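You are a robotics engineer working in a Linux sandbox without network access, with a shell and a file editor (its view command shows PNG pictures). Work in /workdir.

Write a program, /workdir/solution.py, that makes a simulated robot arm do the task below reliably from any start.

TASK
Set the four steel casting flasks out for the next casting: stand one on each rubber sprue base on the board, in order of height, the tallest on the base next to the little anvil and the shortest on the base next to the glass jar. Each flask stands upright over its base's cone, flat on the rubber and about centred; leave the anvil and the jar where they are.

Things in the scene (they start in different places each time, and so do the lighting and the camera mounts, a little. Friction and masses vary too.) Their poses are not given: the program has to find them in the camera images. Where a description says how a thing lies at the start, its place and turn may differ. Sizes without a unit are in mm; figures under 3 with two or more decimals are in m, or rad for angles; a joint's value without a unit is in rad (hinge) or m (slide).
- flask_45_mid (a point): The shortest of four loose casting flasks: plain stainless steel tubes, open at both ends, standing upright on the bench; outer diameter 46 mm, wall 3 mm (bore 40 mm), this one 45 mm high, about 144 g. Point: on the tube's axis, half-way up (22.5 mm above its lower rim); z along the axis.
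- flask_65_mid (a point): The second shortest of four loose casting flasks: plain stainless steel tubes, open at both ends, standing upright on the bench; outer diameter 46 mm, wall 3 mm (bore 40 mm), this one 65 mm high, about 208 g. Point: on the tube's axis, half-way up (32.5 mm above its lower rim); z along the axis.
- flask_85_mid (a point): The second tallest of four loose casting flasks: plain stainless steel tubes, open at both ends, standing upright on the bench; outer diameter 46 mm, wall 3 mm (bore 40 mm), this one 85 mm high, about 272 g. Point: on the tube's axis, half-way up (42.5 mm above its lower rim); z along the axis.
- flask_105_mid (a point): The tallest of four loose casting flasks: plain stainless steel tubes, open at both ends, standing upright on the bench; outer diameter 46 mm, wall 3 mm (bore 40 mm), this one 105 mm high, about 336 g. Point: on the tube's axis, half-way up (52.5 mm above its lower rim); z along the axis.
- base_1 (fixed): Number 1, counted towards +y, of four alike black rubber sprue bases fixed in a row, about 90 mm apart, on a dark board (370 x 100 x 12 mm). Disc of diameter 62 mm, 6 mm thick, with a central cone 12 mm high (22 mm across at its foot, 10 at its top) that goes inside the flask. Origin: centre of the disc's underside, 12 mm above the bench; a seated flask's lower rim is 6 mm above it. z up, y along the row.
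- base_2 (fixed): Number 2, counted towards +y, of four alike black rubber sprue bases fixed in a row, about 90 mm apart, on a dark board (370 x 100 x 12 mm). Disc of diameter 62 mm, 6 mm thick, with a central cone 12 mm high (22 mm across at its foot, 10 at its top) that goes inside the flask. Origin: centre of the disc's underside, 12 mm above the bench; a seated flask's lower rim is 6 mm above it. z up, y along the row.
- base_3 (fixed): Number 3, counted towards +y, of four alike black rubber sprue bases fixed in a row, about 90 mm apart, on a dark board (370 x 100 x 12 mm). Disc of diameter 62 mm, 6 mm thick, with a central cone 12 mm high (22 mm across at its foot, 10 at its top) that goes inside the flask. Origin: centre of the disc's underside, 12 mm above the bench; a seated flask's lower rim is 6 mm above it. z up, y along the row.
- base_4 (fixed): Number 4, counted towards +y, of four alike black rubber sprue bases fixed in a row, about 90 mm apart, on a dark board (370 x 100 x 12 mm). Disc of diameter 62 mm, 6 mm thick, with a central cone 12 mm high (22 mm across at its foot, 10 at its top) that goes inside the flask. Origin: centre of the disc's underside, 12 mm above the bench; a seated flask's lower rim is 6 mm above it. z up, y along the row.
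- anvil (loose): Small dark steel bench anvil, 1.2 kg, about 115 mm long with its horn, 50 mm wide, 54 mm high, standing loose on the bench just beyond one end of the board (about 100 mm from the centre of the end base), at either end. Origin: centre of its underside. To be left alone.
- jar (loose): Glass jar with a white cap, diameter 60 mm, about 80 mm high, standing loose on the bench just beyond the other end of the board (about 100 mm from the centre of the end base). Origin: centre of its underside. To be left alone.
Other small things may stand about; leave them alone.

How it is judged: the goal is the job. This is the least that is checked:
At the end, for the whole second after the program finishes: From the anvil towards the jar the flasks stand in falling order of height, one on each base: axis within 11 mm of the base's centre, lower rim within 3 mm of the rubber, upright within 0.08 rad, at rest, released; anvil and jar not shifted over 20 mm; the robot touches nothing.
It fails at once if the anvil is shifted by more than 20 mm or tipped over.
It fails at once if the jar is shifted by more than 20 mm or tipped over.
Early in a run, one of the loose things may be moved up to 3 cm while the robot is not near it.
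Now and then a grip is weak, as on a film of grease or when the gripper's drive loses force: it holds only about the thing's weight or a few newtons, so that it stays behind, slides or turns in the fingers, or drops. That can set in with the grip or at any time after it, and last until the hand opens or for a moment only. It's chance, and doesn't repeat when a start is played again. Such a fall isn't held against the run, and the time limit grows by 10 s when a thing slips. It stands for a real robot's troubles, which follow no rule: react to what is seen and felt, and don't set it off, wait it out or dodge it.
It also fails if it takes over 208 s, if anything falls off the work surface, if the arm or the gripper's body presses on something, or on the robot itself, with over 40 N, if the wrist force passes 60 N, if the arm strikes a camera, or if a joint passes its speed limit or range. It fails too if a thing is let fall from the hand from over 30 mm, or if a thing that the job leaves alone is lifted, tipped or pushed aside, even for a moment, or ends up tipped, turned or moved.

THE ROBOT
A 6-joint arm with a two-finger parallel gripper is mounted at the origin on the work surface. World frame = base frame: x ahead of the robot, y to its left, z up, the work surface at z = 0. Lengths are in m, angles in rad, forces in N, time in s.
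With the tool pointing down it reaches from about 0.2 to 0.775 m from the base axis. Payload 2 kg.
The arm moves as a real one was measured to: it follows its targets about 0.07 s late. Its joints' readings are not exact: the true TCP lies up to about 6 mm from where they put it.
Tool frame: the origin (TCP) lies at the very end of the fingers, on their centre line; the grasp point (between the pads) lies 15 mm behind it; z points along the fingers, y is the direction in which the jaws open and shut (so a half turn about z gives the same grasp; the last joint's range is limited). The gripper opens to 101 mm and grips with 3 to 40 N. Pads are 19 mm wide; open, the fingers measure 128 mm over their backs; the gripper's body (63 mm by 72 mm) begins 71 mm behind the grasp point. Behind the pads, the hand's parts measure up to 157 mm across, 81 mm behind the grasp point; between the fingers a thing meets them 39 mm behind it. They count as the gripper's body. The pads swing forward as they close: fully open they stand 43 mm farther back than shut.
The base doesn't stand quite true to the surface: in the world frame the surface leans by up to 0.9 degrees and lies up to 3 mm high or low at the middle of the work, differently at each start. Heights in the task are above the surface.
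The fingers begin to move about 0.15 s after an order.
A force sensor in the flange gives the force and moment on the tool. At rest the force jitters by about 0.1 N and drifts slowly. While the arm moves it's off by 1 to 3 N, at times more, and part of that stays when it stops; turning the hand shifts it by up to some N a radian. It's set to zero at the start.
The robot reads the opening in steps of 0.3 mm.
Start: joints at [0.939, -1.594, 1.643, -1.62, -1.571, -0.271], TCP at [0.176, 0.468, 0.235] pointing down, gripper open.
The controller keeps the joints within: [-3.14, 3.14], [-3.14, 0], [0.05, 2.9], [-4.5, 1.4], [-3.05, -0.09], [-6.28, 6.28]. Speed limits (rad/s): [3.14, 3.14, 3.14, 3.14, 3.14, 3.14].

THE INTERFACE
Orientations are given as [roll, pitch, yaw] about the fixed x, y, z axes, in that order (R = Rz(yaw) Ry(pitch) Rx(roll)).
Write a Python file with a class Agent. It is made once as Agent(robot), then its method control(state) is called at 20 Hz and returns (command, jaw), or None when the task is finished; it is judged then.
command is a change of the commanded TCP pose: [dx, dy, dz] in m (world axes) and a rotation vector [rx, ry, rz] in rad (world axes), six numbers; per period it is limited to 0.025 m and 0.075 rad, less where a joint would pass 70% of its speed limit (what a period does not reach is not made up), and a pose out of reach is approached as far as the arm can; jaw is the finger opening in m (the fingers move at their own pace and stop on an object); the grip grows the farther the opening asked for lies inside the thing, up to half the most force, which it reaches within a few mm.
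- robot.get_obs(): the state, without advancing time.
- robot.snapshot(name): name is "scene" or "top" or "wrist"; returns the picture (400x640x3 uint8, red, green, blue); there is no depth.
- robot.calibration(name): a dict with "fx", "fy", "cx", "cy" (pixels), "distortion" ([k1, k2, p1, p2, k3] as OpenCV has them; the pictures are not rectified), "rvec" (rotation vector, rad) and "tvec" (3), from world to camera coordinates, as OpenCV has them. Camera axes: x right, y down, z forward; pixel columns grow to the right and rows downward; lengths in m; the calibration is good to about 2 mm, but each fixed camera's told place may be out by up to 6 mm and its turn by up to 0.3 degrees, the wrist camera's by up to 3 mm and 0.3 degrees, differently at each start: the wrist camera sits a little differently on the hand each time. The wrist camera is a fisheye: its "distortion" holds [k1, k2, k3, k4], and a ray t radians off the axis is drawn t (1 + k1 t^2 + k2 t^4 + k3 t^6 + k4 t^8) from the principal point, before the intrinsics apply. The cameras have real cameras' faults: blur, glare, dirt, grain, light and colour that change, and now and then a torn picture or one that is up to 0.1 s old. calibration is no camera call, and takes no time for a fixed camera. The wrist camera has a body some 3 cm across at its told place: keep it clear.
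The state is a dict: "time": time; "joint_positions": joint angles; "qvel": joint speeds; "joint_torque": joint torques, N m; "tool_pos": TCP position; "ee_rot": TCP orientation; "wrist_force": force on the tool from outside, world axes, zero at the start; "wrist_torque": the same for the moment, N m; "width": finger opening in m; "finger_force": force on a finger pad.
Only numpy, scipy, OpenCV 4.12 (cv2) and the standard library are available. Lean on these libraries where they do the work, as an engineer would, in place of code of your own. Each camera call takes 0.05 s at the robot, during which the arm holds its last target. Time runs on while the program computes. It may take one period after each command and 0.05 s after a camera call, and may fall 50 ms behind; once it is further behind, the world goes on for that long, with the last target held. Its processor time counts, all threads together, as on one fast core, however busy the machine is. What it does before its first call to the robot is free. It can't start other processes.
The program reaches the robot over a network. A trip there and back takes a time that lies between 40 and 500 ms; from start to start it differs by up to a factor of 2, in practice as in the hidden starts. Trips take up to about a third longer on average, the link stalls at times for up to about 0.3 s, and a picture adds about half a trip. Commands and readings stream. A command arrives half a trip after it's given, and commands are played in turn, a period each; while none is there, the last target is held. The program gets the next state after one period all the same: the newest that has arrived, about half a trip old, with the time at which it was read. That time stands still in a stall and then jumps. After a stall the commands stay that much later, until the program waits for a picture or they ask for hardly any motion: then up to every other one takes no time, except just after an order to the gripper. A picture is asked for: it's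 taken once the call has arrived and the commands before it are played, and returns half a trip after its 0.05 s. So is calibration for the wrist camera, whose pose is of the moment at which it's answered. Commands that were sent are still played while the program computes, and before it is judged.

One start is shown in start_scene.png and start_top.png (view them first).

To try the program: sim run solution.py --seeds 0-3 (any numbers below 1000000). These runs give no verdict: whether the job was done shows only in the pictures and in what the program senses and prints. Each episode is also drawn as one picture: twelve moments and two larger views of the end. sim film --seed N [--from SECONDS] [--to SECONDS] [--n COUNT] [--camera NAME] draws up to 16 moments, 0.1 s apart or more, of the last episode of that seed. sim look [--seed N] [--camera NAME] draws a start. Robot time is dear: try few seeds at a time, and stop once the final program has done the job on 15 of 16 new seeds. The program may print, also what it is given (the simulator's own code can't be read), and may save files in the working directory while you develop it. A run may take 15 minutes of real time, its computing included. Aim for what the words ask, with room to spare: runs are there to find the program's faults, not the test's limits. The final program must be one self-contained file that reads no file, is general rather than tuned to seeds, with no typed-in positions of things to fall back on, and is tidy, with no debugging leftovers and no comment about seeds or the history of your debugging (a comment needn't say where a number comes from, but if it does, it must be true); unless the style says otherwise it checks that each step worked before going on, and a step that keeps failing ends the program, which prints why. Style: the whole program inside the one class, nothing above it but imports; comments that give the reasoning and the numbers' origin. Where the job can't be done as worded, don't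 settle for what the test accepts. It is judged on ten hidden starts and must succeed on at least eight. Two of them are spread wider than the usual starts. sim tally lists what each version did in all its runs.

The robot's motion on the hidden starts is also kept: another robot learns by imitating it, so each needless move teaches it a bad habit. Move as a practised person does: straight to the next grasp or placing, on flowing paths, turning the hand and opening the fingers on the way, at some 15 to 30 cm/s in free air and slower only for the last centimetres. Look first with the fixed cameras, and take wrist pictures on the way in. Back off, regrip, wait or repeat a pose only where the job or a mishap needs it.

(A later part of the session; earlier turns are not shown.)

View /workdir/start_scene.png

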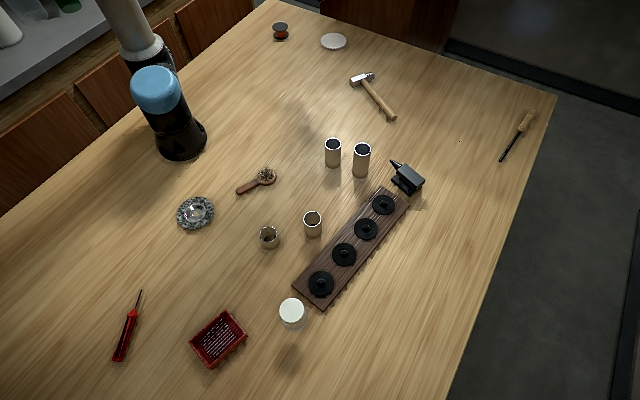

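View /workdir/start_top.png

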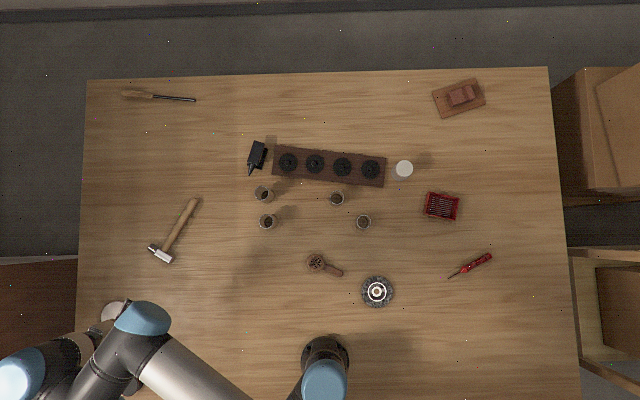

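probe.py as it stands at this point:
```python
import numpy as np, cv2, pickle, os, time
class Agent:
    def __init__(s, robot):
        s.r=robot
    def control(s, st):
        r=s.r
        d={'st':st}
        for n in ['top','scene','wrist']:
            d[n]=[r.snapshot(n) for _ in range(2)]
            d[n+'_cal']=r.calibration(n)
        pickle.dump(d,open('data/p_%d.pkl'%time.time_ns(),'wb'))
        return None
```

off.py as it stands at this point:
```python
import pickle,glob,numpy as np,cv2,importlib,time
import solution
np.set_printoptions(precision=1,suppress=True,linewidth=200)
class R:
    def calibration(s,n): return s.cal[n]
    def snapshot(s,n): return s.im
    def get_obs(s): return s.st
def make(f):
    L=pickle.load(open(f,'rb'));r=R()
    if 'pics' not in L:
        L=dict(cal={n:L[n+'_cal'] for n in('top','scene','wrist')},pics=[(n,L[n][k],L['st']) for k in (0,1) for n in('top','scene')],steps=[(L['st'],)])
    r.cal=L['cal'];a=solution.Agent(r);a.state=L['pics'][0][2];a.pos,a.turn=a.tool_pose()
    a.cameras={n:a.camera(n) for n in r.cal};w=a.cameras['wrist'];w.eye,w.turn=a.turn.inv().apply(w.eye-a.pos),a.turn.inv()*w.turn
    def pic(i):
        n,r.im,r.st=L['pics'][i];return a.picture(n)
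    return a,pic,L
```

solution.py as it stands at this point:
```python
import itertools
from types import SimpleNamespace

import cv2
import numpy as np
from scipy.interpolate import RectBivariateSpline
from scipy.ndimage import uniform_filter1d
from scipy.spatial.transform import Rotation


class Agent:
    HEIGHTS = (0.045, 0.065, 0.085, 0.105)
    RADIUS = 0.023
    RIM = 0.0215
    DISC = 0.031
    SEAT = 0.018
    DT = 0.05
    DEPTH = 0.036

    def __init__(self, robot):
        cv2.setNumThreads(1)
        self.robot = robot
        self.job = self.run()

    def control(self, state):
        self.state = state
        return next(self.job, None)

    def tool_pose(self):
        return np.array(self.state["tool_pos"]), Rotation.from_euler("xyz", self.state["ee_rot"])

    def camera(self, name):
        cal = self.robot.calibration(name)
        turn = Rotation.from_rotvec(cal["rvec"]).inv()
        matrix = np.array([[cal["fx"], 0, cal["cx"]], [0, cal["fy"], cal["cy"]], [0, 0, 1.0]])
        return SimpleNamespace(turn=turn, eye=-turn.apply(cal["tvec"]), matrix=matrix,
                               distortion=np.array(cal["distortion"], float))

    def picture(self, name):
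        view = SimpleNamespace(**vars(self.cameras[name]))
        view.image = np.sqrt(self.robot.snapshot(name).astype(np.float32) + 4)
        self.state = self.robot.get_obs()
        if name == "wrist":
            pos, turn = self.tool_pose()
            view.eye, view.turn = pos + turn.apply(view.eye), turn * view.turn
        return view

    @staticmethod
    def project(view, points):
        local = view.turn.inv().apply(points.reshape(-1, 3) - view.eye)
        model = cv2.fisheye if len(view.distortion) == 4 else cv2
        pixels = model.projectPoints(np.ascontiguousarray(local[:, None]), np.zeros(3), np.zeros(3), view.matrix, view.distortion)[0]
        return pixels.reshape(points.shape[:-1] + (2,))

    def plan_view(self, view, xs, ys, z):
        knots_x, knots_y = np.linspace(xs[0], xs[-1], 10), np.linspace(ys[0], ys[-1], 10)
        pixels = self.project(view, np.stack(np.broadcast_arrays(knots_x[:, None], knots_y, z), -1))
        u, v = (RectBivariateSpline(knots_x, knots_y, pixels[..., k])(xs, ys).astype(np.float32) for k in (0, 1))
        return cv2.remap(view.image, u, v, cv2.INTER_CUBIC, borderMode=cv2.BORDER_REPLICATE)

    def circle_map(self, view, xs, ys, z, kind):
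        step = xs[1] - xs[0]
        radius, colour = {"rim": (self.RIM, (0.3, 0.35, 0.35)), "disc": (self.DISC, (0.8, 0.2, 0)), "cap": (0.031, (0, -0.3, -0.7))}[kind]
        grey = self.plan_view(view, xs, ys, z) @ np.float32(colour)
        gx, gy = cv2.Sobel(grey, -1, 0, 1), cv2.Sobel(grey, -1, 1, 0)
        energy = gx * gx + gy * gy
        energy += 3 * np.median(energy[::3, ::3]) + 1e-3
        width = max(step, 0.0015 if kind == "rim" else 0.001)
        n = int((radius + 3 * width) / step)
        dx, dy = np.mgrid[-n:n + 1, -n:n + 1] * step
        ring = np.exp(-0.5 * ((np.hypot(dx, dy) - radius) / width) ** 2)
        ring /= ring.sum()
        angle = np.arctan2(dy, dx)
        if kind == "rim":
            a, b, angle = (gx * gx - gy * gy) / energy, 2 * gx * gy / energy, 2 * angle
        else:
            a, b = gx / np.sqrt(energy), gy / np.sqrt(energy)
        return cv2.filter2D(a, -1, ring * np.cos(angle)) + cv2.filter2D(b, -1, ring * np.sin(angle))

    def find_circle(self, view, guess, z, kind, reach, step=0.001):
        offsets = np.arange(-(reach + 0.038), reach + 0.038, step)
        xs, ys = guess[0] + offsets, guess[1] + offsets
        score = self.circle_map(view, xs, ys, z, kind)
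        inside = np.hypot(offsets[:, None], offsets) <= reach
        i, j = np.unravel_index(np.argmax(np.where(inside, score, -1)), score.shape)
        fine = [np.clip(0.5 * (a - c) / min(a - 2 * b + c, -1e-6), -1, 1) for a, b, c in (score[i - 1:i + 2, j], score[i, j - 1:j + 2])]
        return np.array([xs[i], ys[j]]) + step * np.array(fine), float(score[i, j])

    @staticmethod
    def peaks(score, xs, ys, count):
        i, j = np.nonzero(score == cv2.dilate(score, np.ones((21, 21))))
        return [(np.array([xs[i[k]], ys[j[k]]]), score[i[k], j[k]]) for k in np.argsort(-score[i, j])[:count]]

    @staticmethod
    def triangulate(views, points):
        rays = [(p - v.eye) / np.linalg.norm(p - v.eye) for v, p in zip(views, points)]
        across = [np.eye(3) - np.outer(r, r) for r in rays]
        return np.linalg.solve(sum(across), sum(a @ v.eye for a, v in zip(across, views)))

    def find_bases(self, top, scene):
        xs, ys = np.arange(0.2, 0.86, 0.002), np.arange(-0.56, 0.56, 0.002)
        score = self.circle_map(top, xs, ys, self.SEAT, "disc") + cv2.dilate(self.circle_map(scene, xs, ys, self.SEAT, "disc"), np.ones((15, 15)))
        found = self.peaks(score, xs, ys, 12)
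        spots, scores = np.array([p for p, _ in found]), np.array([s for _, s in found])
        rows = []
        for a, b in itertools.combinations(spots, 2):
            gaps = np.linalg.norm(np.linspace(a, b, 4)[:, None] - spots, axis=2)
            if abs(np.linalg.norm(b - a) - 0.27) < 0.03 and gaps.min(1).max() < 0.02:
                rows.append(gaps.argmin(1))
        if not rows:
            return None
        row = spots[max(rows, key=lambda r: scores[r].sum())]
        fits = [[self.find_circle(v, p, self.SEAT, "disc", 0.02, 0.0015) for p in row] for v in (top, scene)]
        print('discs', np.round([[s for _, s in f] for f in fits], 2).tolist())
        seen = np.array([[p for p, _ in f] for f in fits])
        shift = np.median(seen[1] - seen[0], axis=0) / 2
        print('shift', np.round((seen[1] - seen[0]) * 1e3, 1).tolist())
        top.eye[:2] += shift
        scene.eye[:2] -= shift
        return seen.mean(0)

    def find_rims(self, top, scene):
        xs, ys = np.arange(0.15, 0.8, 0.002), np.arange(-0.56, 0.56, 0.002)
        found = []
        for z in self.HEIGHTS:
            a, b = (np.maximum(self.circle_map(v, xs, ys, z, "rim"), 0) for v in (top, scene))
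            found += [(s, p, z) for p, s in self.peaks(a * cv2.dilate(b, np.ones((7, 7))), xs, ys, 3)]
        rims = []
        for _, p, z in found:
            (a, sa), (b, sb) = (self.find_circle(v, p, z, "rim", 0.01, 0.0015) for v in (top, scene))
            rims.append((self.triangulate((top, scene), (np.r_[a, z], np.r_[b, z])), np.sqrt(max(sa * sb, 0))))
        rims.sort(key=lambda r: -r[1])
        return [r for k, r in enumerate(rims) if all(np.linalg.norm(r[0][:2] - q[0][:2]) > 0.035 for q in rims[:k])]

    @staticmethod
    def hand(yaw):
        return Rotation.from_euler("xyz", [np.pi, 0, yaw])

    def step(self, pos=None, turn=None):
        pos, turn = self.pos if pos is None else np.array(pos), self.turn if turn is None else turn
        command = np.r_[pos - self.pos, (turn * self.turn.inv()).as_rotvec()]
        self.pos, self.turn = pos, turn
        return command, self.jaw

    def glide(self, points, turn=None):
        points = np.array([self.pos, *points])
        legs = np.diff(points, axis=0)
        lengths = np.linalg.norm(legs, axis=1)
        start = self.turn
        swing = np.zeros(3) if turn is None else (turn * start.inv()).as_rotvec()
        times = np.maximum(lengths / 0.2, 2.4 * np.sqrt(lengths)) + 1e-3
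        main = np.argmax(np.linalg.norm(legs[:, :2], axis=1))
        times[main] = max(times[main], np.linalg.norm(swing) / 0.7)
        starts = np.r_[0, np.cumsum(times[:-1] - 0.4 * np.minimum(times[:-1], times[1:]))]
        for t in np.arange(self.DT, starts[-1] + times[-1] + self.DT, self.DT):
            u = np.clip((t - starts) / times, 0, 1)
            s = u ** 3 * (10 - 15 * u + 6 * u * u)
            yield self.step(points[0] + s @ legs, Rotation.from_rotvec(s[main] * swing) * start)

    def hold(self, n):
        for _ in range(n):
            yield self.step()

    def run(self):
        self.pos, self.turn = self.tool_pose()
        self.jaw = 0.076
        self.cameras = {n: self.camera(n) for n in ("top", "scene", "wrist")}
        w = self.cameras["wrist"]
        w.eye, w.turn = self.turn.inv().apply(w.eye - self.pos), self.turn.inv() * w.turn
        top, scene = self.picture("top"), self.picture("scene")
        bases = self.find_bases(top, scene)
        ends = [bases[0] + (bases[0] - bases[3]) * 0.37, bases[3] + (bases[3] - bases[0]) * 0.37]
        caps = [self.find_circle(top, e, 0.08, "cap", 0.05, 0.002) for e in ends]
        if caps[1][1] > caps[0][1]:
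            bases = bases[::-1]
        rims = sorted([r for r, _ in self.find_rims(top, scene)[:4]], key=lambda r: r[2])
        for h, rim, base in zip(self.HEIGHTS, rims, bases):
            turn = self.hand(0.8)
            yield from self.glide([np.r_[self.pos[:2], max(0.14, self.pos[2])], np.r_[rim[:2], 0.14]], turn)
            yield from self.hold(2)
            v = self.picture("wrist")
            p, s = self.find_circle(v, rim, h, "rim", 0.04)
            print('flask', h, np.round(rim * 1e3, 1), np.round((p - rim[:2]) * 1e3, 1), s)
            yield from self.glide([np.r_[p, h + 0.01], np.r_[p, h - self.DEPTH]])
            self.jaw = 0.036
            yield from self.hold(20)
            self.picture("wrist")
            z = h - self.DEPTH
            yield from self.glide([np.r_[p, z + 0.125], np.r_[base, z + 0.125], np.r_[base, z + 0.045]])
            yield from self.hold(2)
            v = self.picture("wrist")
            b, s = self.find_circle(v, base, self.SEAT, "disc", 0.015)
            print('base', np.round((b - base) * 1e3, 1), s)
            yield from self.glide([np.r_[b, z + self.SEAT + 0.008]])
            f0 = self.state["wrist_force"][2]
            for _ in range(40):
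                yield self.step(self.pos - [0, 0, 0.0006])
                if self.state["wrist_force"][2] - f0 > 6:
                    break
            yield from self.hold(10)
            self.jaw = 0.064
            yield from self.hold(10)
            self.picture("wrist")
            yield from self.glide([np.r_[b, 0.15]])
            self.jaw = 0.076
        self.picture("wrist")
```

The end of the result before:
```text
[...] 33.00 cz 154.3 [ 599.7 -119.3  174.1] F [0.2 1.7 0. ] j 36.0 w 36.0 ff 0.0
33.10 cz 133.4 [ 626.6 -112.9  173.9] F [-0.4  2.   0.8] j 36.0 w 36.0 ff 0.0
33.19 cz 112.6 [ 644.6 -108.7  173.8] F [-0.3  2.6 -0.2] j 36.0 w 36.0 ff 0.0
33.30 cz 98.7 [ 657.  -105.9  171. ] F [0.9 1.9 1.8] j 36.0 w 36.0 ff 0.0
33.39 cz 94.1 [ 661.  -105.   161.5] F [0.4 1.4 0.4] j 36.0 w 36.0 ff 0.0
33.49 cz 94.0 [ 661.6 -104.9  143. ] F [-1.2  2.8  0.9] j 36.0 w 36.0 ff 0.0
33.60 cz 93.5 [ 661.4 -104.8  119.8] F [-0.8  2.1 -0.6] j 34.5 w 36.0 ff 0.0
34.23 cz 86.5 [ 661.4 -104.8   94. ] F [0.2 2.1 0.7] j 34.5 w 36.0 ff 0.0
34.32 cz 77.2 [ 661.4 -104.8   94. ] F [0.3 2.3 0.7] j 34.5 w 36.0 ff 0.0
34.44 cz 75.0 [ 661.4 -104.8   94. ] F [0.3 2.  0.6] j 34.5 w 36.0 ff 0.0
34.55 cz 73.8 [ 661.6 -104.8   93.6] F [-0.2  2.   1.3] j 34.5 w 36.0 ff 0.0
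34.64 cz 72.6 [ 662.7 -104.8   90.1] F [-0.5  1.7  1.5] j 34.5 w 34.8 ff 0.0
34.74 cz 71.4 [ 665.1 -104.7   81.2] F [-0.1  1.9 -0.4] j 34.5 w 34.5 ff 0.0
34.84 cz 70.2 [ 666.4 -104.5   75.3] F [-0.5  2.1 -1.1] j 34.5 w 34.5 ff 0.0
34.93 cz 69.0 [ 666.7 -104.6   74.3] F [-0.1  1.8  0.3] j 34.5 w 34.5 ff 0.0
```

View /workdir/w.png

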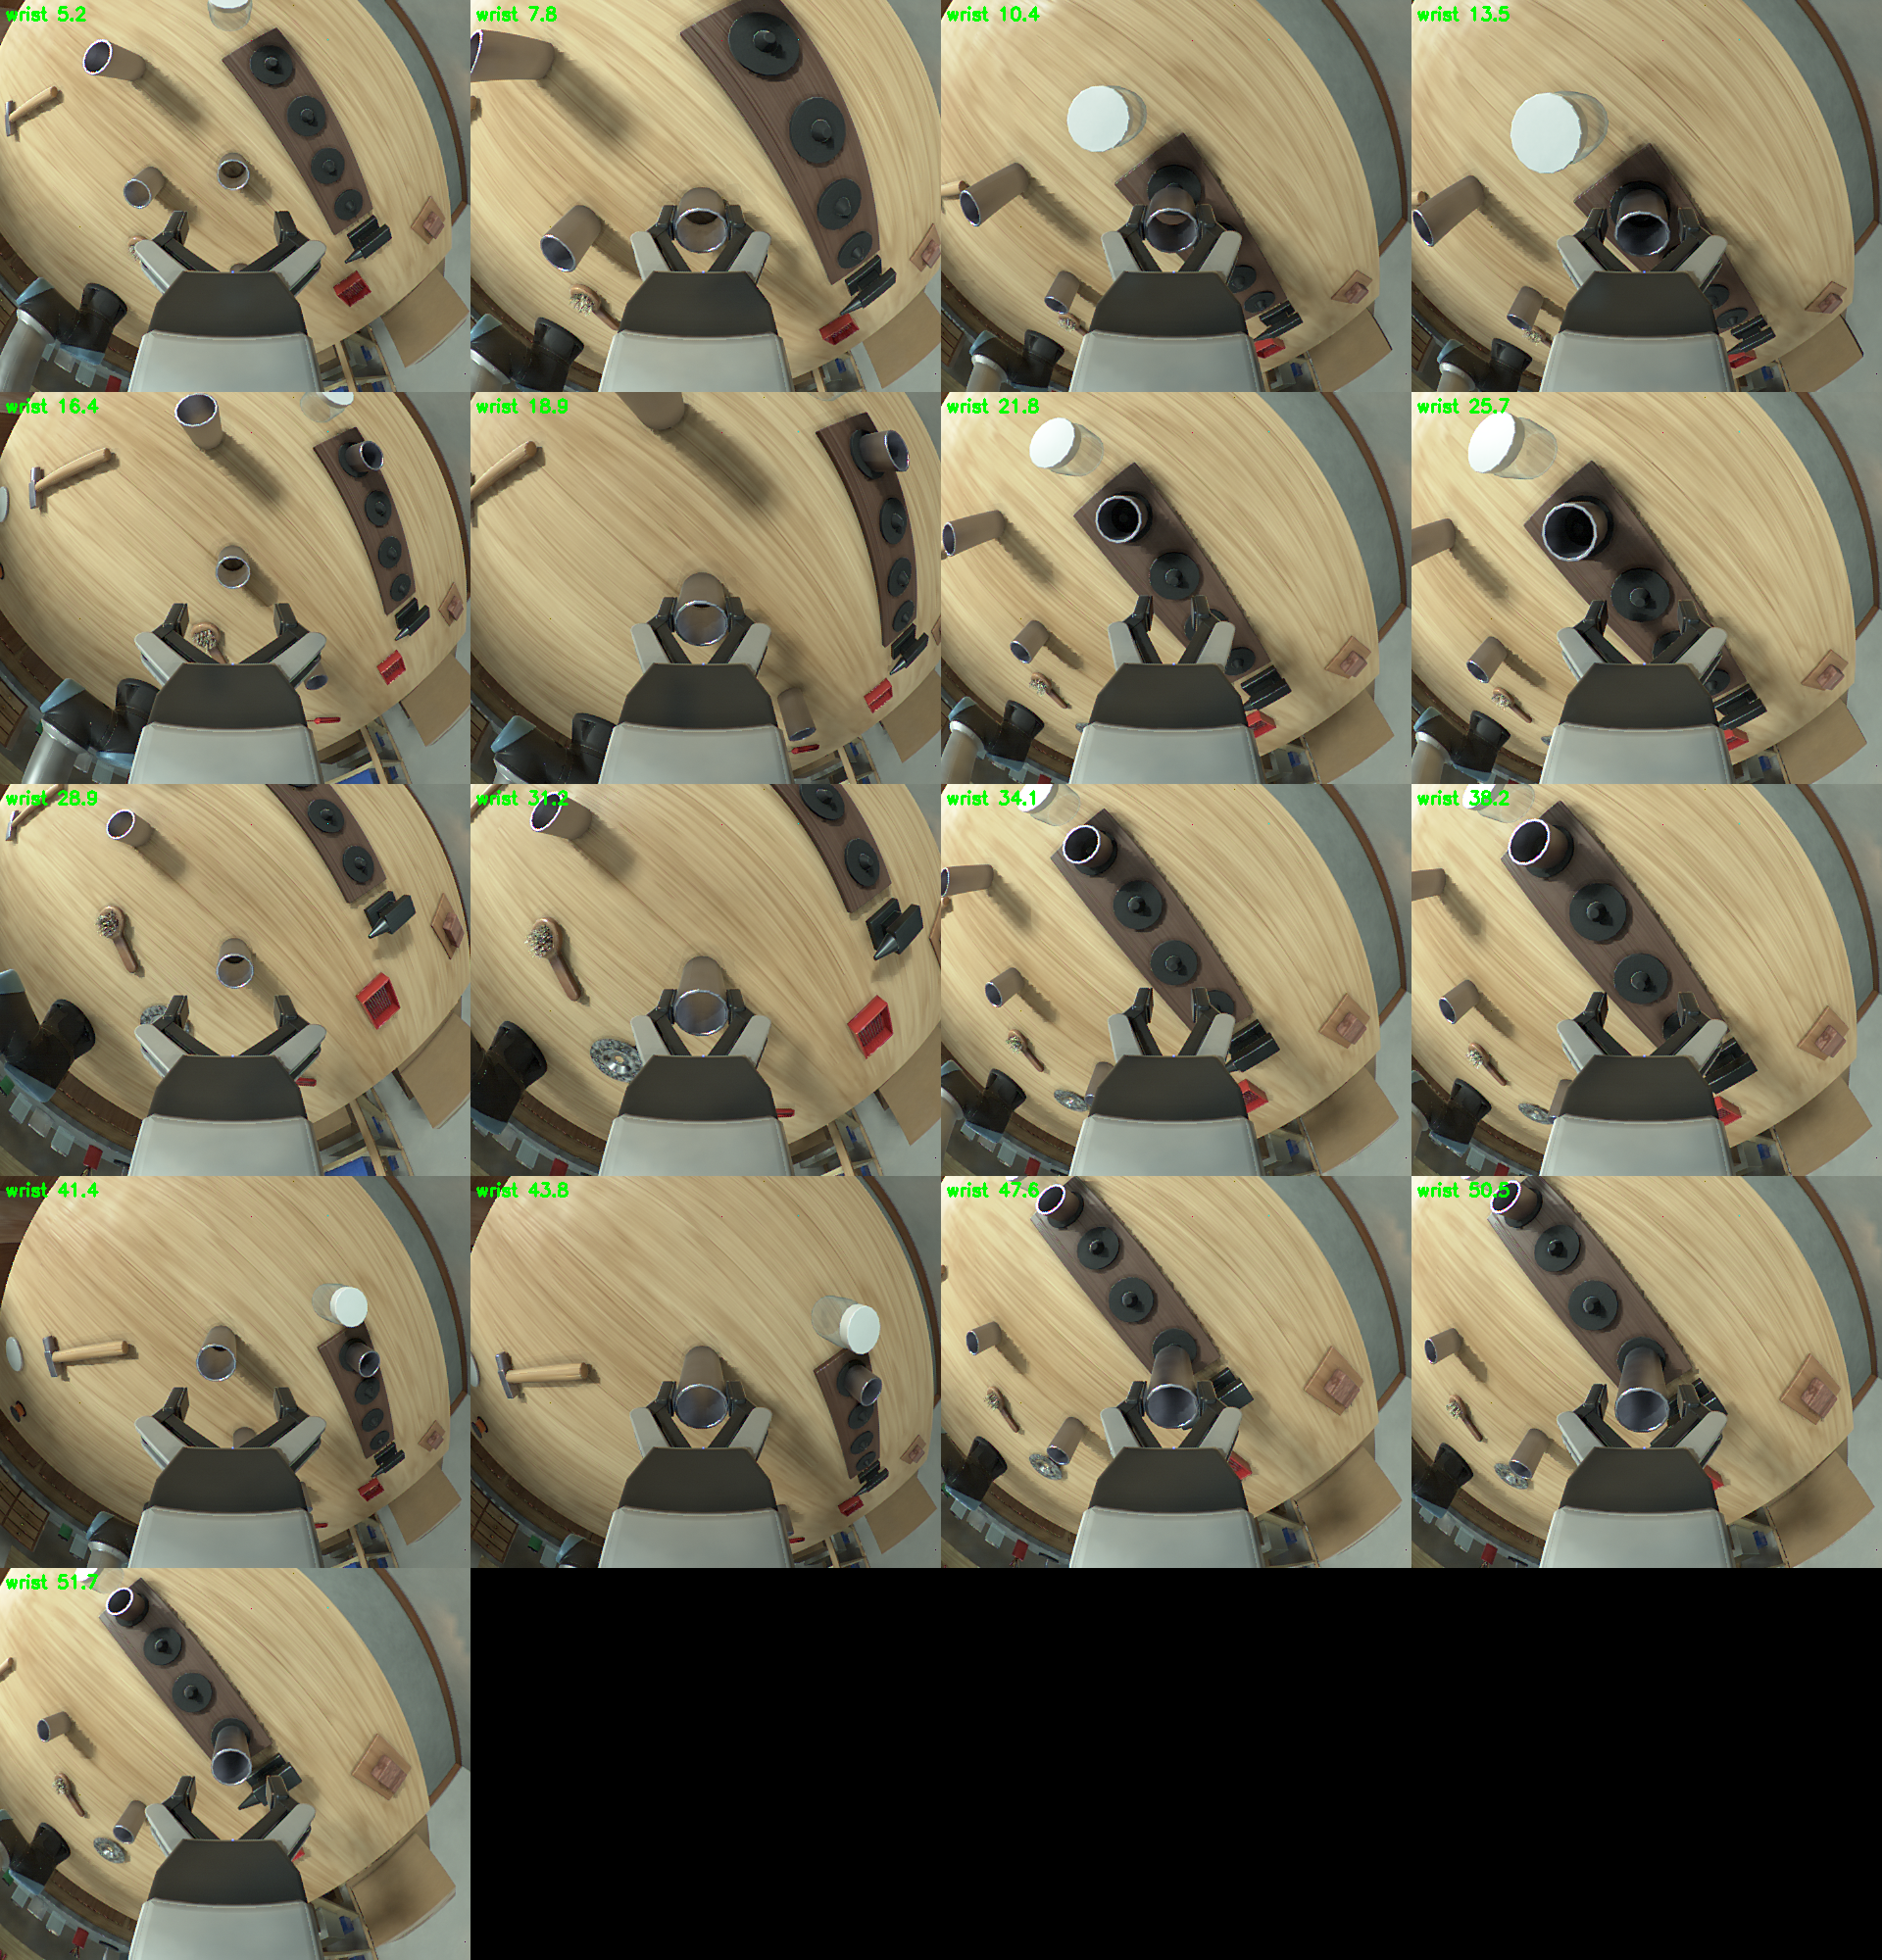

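```bash
cd /workdir; sed 's/^            z = h - self.DEPTH/            w0=self.state["width"]\n            for d in (3,2,1.5,1,.5,0,-.5,-1):\n                self.jaw=w0-d*1e-3\n                yield from self.hold(17)\n                print(d,self.jaw,self.state["width"],self.state["finger_force"])\n            return/' solution.py > dev.py; sim run dev.py --seeds 4-5 | grep -v 'disc\|shift'; sim run probe.py --seeds 12-27 | tail -1
cat > t2.py <<'E'
from off import *
import itertools,solution,io,contextlib
old=solution.Agent.circle_map
def mk(col,we,wr):
  def cm(self,view,xs,ys,z,kind):
    e=old(self,view,xs,ys,z,kind)
    if kind!='rim': return e
    step=xs[1]-xs[0]
    g=self.plan_view(view,xs,ys,z)@np.float32(col)
    g=cv2.GaussianBlur(g,(0,0),0.001/step)
    xx,yy,xy=[cv2.Sobel(g,-1,*o) for o in((0,2),(2,0),(1,1))]
    en=xx*xx+yy*yy+2*xy*xy; en=np.sqrt(en+6*np.median(en[::3,::3])+1e-3)
    n=int(.03/step);dx,dy=np.mgrid[-n:n+1,-n:n+1]*step
    k=np.exp(-.5*((np.hypot(dx,dy)-.0215)/(.6*step))**2);k/=k.sum();t=np.arctan2(dy,dx);c,s=np.cos(t),np.sin(t)
    r=-sum(cv2.filter2D(a/en,-1,k*b) for a,b in((xx,c*c),(yy,s*s),(xy,2*c*s)))
    return we*e+wr*r
  return cm
C=[]
for f in sorted(glob.glob('data/p_*')):
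  for k in (0,2):
    a,pic,L=make(f);t,s=pic(k),pic(k+1)
    with contextlib.redirect_stdout(io.StringIO()): b=a.find_bases(t,s)
    if b is None: print('nobase',f);continue
    C.append((a,t,s,b))
for col,we,wr in [((.3,.35,.35),1,0),((.3,.35,.35),0,1),((0,.3,.7),0,1),((-.5,.3,1.2),0,1),((0,.3,.7),.3,.7),((-.5,.3,1.2),.3,.7)]:
    solution.Agent.circle_map=mk(col,we,wr);E=[];M=[];S=[];N=[]
    for a,t,s,b in C:
        ends=[b[0]+(b[0]-b[3])*.37,b[3]+(b[3]-b[0])*.37]
        r=[x for x in a.find_rims(t,s) if min(np.linalg.norm(x[0][:2]-e) for e in ends)>.05]
        if len(r)<4:E.append(99);continue
        e=np.sort([x[0][2] for x in r[:4]])-a.HEIGHTS;E.append(np.abs(e-e.mean()).max()*1e3);S.append(r[3][1]);N.append(r[4][1] if len(r)>4 else 0)
    print(col,we,wr,'err med %.1f'%np.median(E),np.sort(E)[-6:],'min4th',np.sort(S)[:4]*100,'max5th',np.sort(N)[-3:]*100)
E
python3 t2.py
```

```text
seed 4: ran (16.28 s, 0.33 s of it while the program computed)
  peaks (forces smoothed over 0.04 s; joint_speed as a share of its limit): {'wrist_N': 4.65, 'joint_speed': 0.27}
  printed:
    flask 0.045 [547.5  -1.   50.8] [4.9 1.7] 0.6435142159461975
    3 0.041659999999999996 0.04466 19.20390710234642
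    2 0.04266 0.04466 19.20399754308164
    1.5 0.04316 0.04466 19.203858207911253
    1 0.04366 0.04466 19.204058228060603
    0.5 0.04416 0.04466 17.208239967003465
    0 0.04466 0.044979 8.988122935406864
    -0.5 0.04516 0.045298 2.4080291477730498
    -1 0.04566 0.045617 0.011364181018507225
seed 5: ran (15.67 s, 0.31 s of it while the program computed)
  peaks (forces smoothed over 0.04 s; joint_speed as a share of its limit): {'wrist_N': 7.02, 'joint_speed': 0.29}
  printed:
    flask 0.045 [429.9 105.2  49.1] [3.6 2.3] 0.5173100233078003
    3 0.043573999999999995 0.046574 6.363140679895878
    2 0.044573999999999996 0.046574 6.293245889246464
    1.5 0.045073999999999996 0.045936 18.47709525808758
    1 0.045573999999999996 0.045936 17.67504031759131
    0.5 0.046074 0.046255 10.829415768384933
    0 0.046574 0.046574 4.690169133245945
    -0.5 0.047074 0.047212 0.41839219629764557
    -1 0.047574 0.047531 0.0033453222204116173
seed 4 drawn, picture: /workdir/pics/film_19_4.png
seed 5 drawn, picture: /workdir/pics/film_19_5.png
2 run
16 run
(0.3, 0.35, 0.35) 1 0 err med 4.9 [11.4 12.3 12.4 12.4 16.8 19.3] min4th [39.1 40.6 40.8 41.1] max5th [35.7 36.2 37.2]
(0.3, 0.35, 0.35) 0 1 err med 2.4 [ 6.7  6.8  6.8  6.8 11.9 11.9] min4th [39.5 40.2 41.6 41.6] max5th [31.7 34.5 35.2]
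(0, 0.3, 0.7) 0 1 err med 2.5 [ 6.4  6.4  6.7  6.7 11.9 11.9] min4th [42.  43.  43.2 43.4] max5th [31.7 33.2 33.6]
(-0.5, 0.3, 1.2) 0 1 err med 2.3 [ 6.4  6.5  6.6  6.6 11.8 12. ] min4th [43.2 44.3 46.6 46.9] max5th [31.1 31.5 32. ]
(0, 0.3, 0.7) 0.3 0.7 err med 2.3 [6.4 6.4 6.4 6.4 6.5 6.5] min4th [38.9 39.7 40.3 40.5] max5th [24.8 24.9 28.5]
(-0.5, 0.3, 1.2) 0.3 0.7 err med 2.3 [5.8 5.8 6.3 6.4 6.4 6.4] min4th [39.6 40.3 44.5 44.7] max5th [23.7 24.3 24.8]
```

```bash
cd /workdir; cat > t3.py <<'E'
exec(open('t2.py').read().split('C=[]')[0])
solution.Agent.circle_map=mk((-.5,.3,1.2),.3,.7)
for f in sorted(glob.glob('data/r_*')):
    a,pic,L=make(f);print(f)
    for k,h in enumerate(a.HEIGHTS):
        o=''
        for i,reach in ((2,.035),(4,.015)):
            v=pic(i+4*k);p,T=a.tool_pose();z0=h if i==2 else p[2]+.036
            zs=z0+np.arange(-.024,.0241,.002);t=time.time()
            r=[a.find_circle(v,p,z,'rim',reach) for z in zs];j=np.argmax([s for _,s in r])
            o+=' | dz %3.0f s %.2f nom %.2f +-20: %.2f %.2f xy %s %.0fms'%((zs[j]-z0)*1e3,r[j][1],r[12][1],r[2][1],r[22][1],T.inv().apply(np.r_[r[12][0]-p[:2],0])[:2]*1e3,(time.time()-t)*40)
        print(h,o)
ims=[]
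for f in sorted(glob.glob('data/p_*'))[:24]:
    a,pic,L=make(f);t=pic(0)
    xs,ys=np.arange(.1,.85,.003),np.arange(-.6,.6,.003)
    im=np.clip(a.plan_view(t,xs,ys,.02)**2,0,255).astype(np.uint8)
    ra=np.log((im+1.)/(cv2.medianBlur(im,71)+1.))
    m=(np.abs(ra[...,1])>.5)|(np.abs(ra[...,0]-ra[...,1])>.25)|(ra[...,2]>.35)
    m=cv2.morphologyEx(m.astype(np.uint8),cv2.MORPH_OPEN,np.ones((2,2)))
    im[m>0]=(0,255,255);ims.append(im[::-1,::-1,::-1])
cv2.imwrite('z.png',np.vstack([np.hstack(ims[i:i+4]) for i in range(0,24,4)]))
E
python3 t3.py
```

View /workdir/z.png

```text
data/r_214795431.pkl
0.045  | dz -12 s 0.84 nom 0.60 +-20: 0.79 0.27 xy [ 2.5 -4.4] 11ms | dz  -6 s 0.57 nom 0.52 +-20: 0.39 0.26 xy [0.6 0.4] 8ms
0.065  | dz -12 s 0.78 nom 0.52 +-20: 0.68 0.32 xy [ 2.  -3.3] 10ms | dz  -4 s 0.57 nom 0.50 +-20: 0.40 0.29 xy [ 1.5 -0.2] 8ms
0.085  | dz -12 s 0.81 nom 0.45 +-20: 0.64 0.23 xy [ 3.4 -3.5] 10ms | dz  -8 s 0.52 nom 0.48 +-20: 0.42 0.25 xy [0.5 0.5] 7ms
0.105  | dz -14 s 0.75 nom 0.40 +-20: 0.57 0.23 xy [-11.9 -16.7] 10ms | dz   0 s 0.52 nom 0.52 +-20: 0.37 0.27 xy [0.3 0.2] 7ms
data/r_214800121.pkl
0.045  | dz -10 s 0.83 nom 0.68 +-20: 0.70 0.25 xy [-0.6 -1. ] 10ms | dz -10 s 0.57 nom 0.52 +-20: 0.35 0.30 xy [1.3 0.3] 7ms
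0.065  | dz  -4 s 0.76 nom 0.71 +-20: 0.37 0.23 xy [-5.5  4.1] 11ms | dz  -6 s 0.61 nom 0.52 +-20: 0.36 0.23 xy [1. 1.] 8ms
0.085  | dz  -8 s 0.81 nom 0.70 +-20: 0.47 0.19 xy [11.8  5.4] 10ms | dz  -6 s 0.55 nom 0.52 +-20: 0.37 0.27 xy [0.2 0.4] 8ms
0.105  | dz   8 s 0.66 nom 0.57 +-20: 0.34 0.32 xy [ 9.1 -1. ] 10ms | dz   0 s 0.37 nom 0.37 +-20: 0.24 0.24 xy [8.  0.4] 7ms
data/r_214803171.pkl
0.045  | dz -10 s 0.81 nom 0.60 +-20: 0.67 0.20 xy [-1.3  2.2] 10ms | dz -10 s 0.55 nom 0.42 +-20: 0.36 0.23 xy [1.4 0.3] 8ms
0.065  | dz  -6 s 0.79 nom 0.65 +-20: 0.53 0.28 xy [-4.8  0. ] 10ms | dz  -8 s 0.58 nom 0.48 +-20: 0.41 0.23 xy [ 0.9 -0. ] 8ms
0.085  | dz -10 s 0.76 nom 0.57 +-20: 0.52 0.23 xy [-1.1 -1.2] 11ms | dz -10 s 0.54 nom 0.47 +-20: 0.44 0.25 xy [0.6 0.2] 8ms
0.105  | dz  -6 s 0.74 nom 0.56 +-20: 0.39 0.24 xy [-18.5   5.1] 11ms | dz  -6 s 0.59 nom 0.33 +-20: 0.36 0.24 xy [ 0.4 -0.4] 8ms
data/r_214805295.pkl
0.045  | dz -12 s 0.83 nom 0.55 +-20: 0.78 0.23 xy [-3.8 -2.5] 10ms | dz -12 s 0.64 nom 0.39 +-20: 0.40 0.26 xy [0.  0.2] 8ms
0.065  | dz -10 s 0.76 nom 0.60 +-20: 0.57 0.25 xy [ 17.9 -12.7] 10ms | dz -10 s 0.68 nom 0.48 +-20: 0.34 0.24 xy [1.1 0.2] 8ms
0.085  | dz -10 s 0.76 nom 0.57 +-20: 0.50 0.28 xy [-5.4  0. ] 10ms | dz -10 s 0.63 nom 0.53 +-20: 0.33 0.25 xy [-0.3  0.2] 8ms
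0.105  | dz -14 s 0.84 nom 0.25 +-20: 0.74 0.21 xy [-1.2 -2.2] 11ms | dz -18 s 0.59 nom 0.44 +-20: 0.57 0.26 xy [-0.3  0.5] 8ms
data/r_215520572.pkl
0.045  | dz  -8 s 0.84 nom 0.72 +-20: 0.72 0.20 xy [4.2 1.5] 11ms | dz  -8 s 0.56 nom 0.48 +-20: 0.40 0.25 xy [ 1.  -0.6] 9ms
0.065  | dz -10 s 0.84 nom 0.66 +-20: 0.69 0.18 xy [3.5 1.3] 11ms | dz  14 s 0.22 nom 0.17 +-20: 0.20 0.21 xy [ 0.6 15.6] 7ms
0.085  | dz  -6 s 0.82 nom 0.69 +-20: 0.48 0.20 xy [2.5 4. ] 10ms | dz  24 s 0.27 nom 0.16 +-20: 0.16 0.22 xy [2.1 1.3] 7ms
0.105  | dz -10 s 0.80 nom 0.47 +-20: 0.55 0.19 xy [ 11.  -16.5] 10ms | dz -14 s 0.52 nom 0.44 +-20: 0.37 0.24 xy [ 0.6 -0.2] 8ms
```

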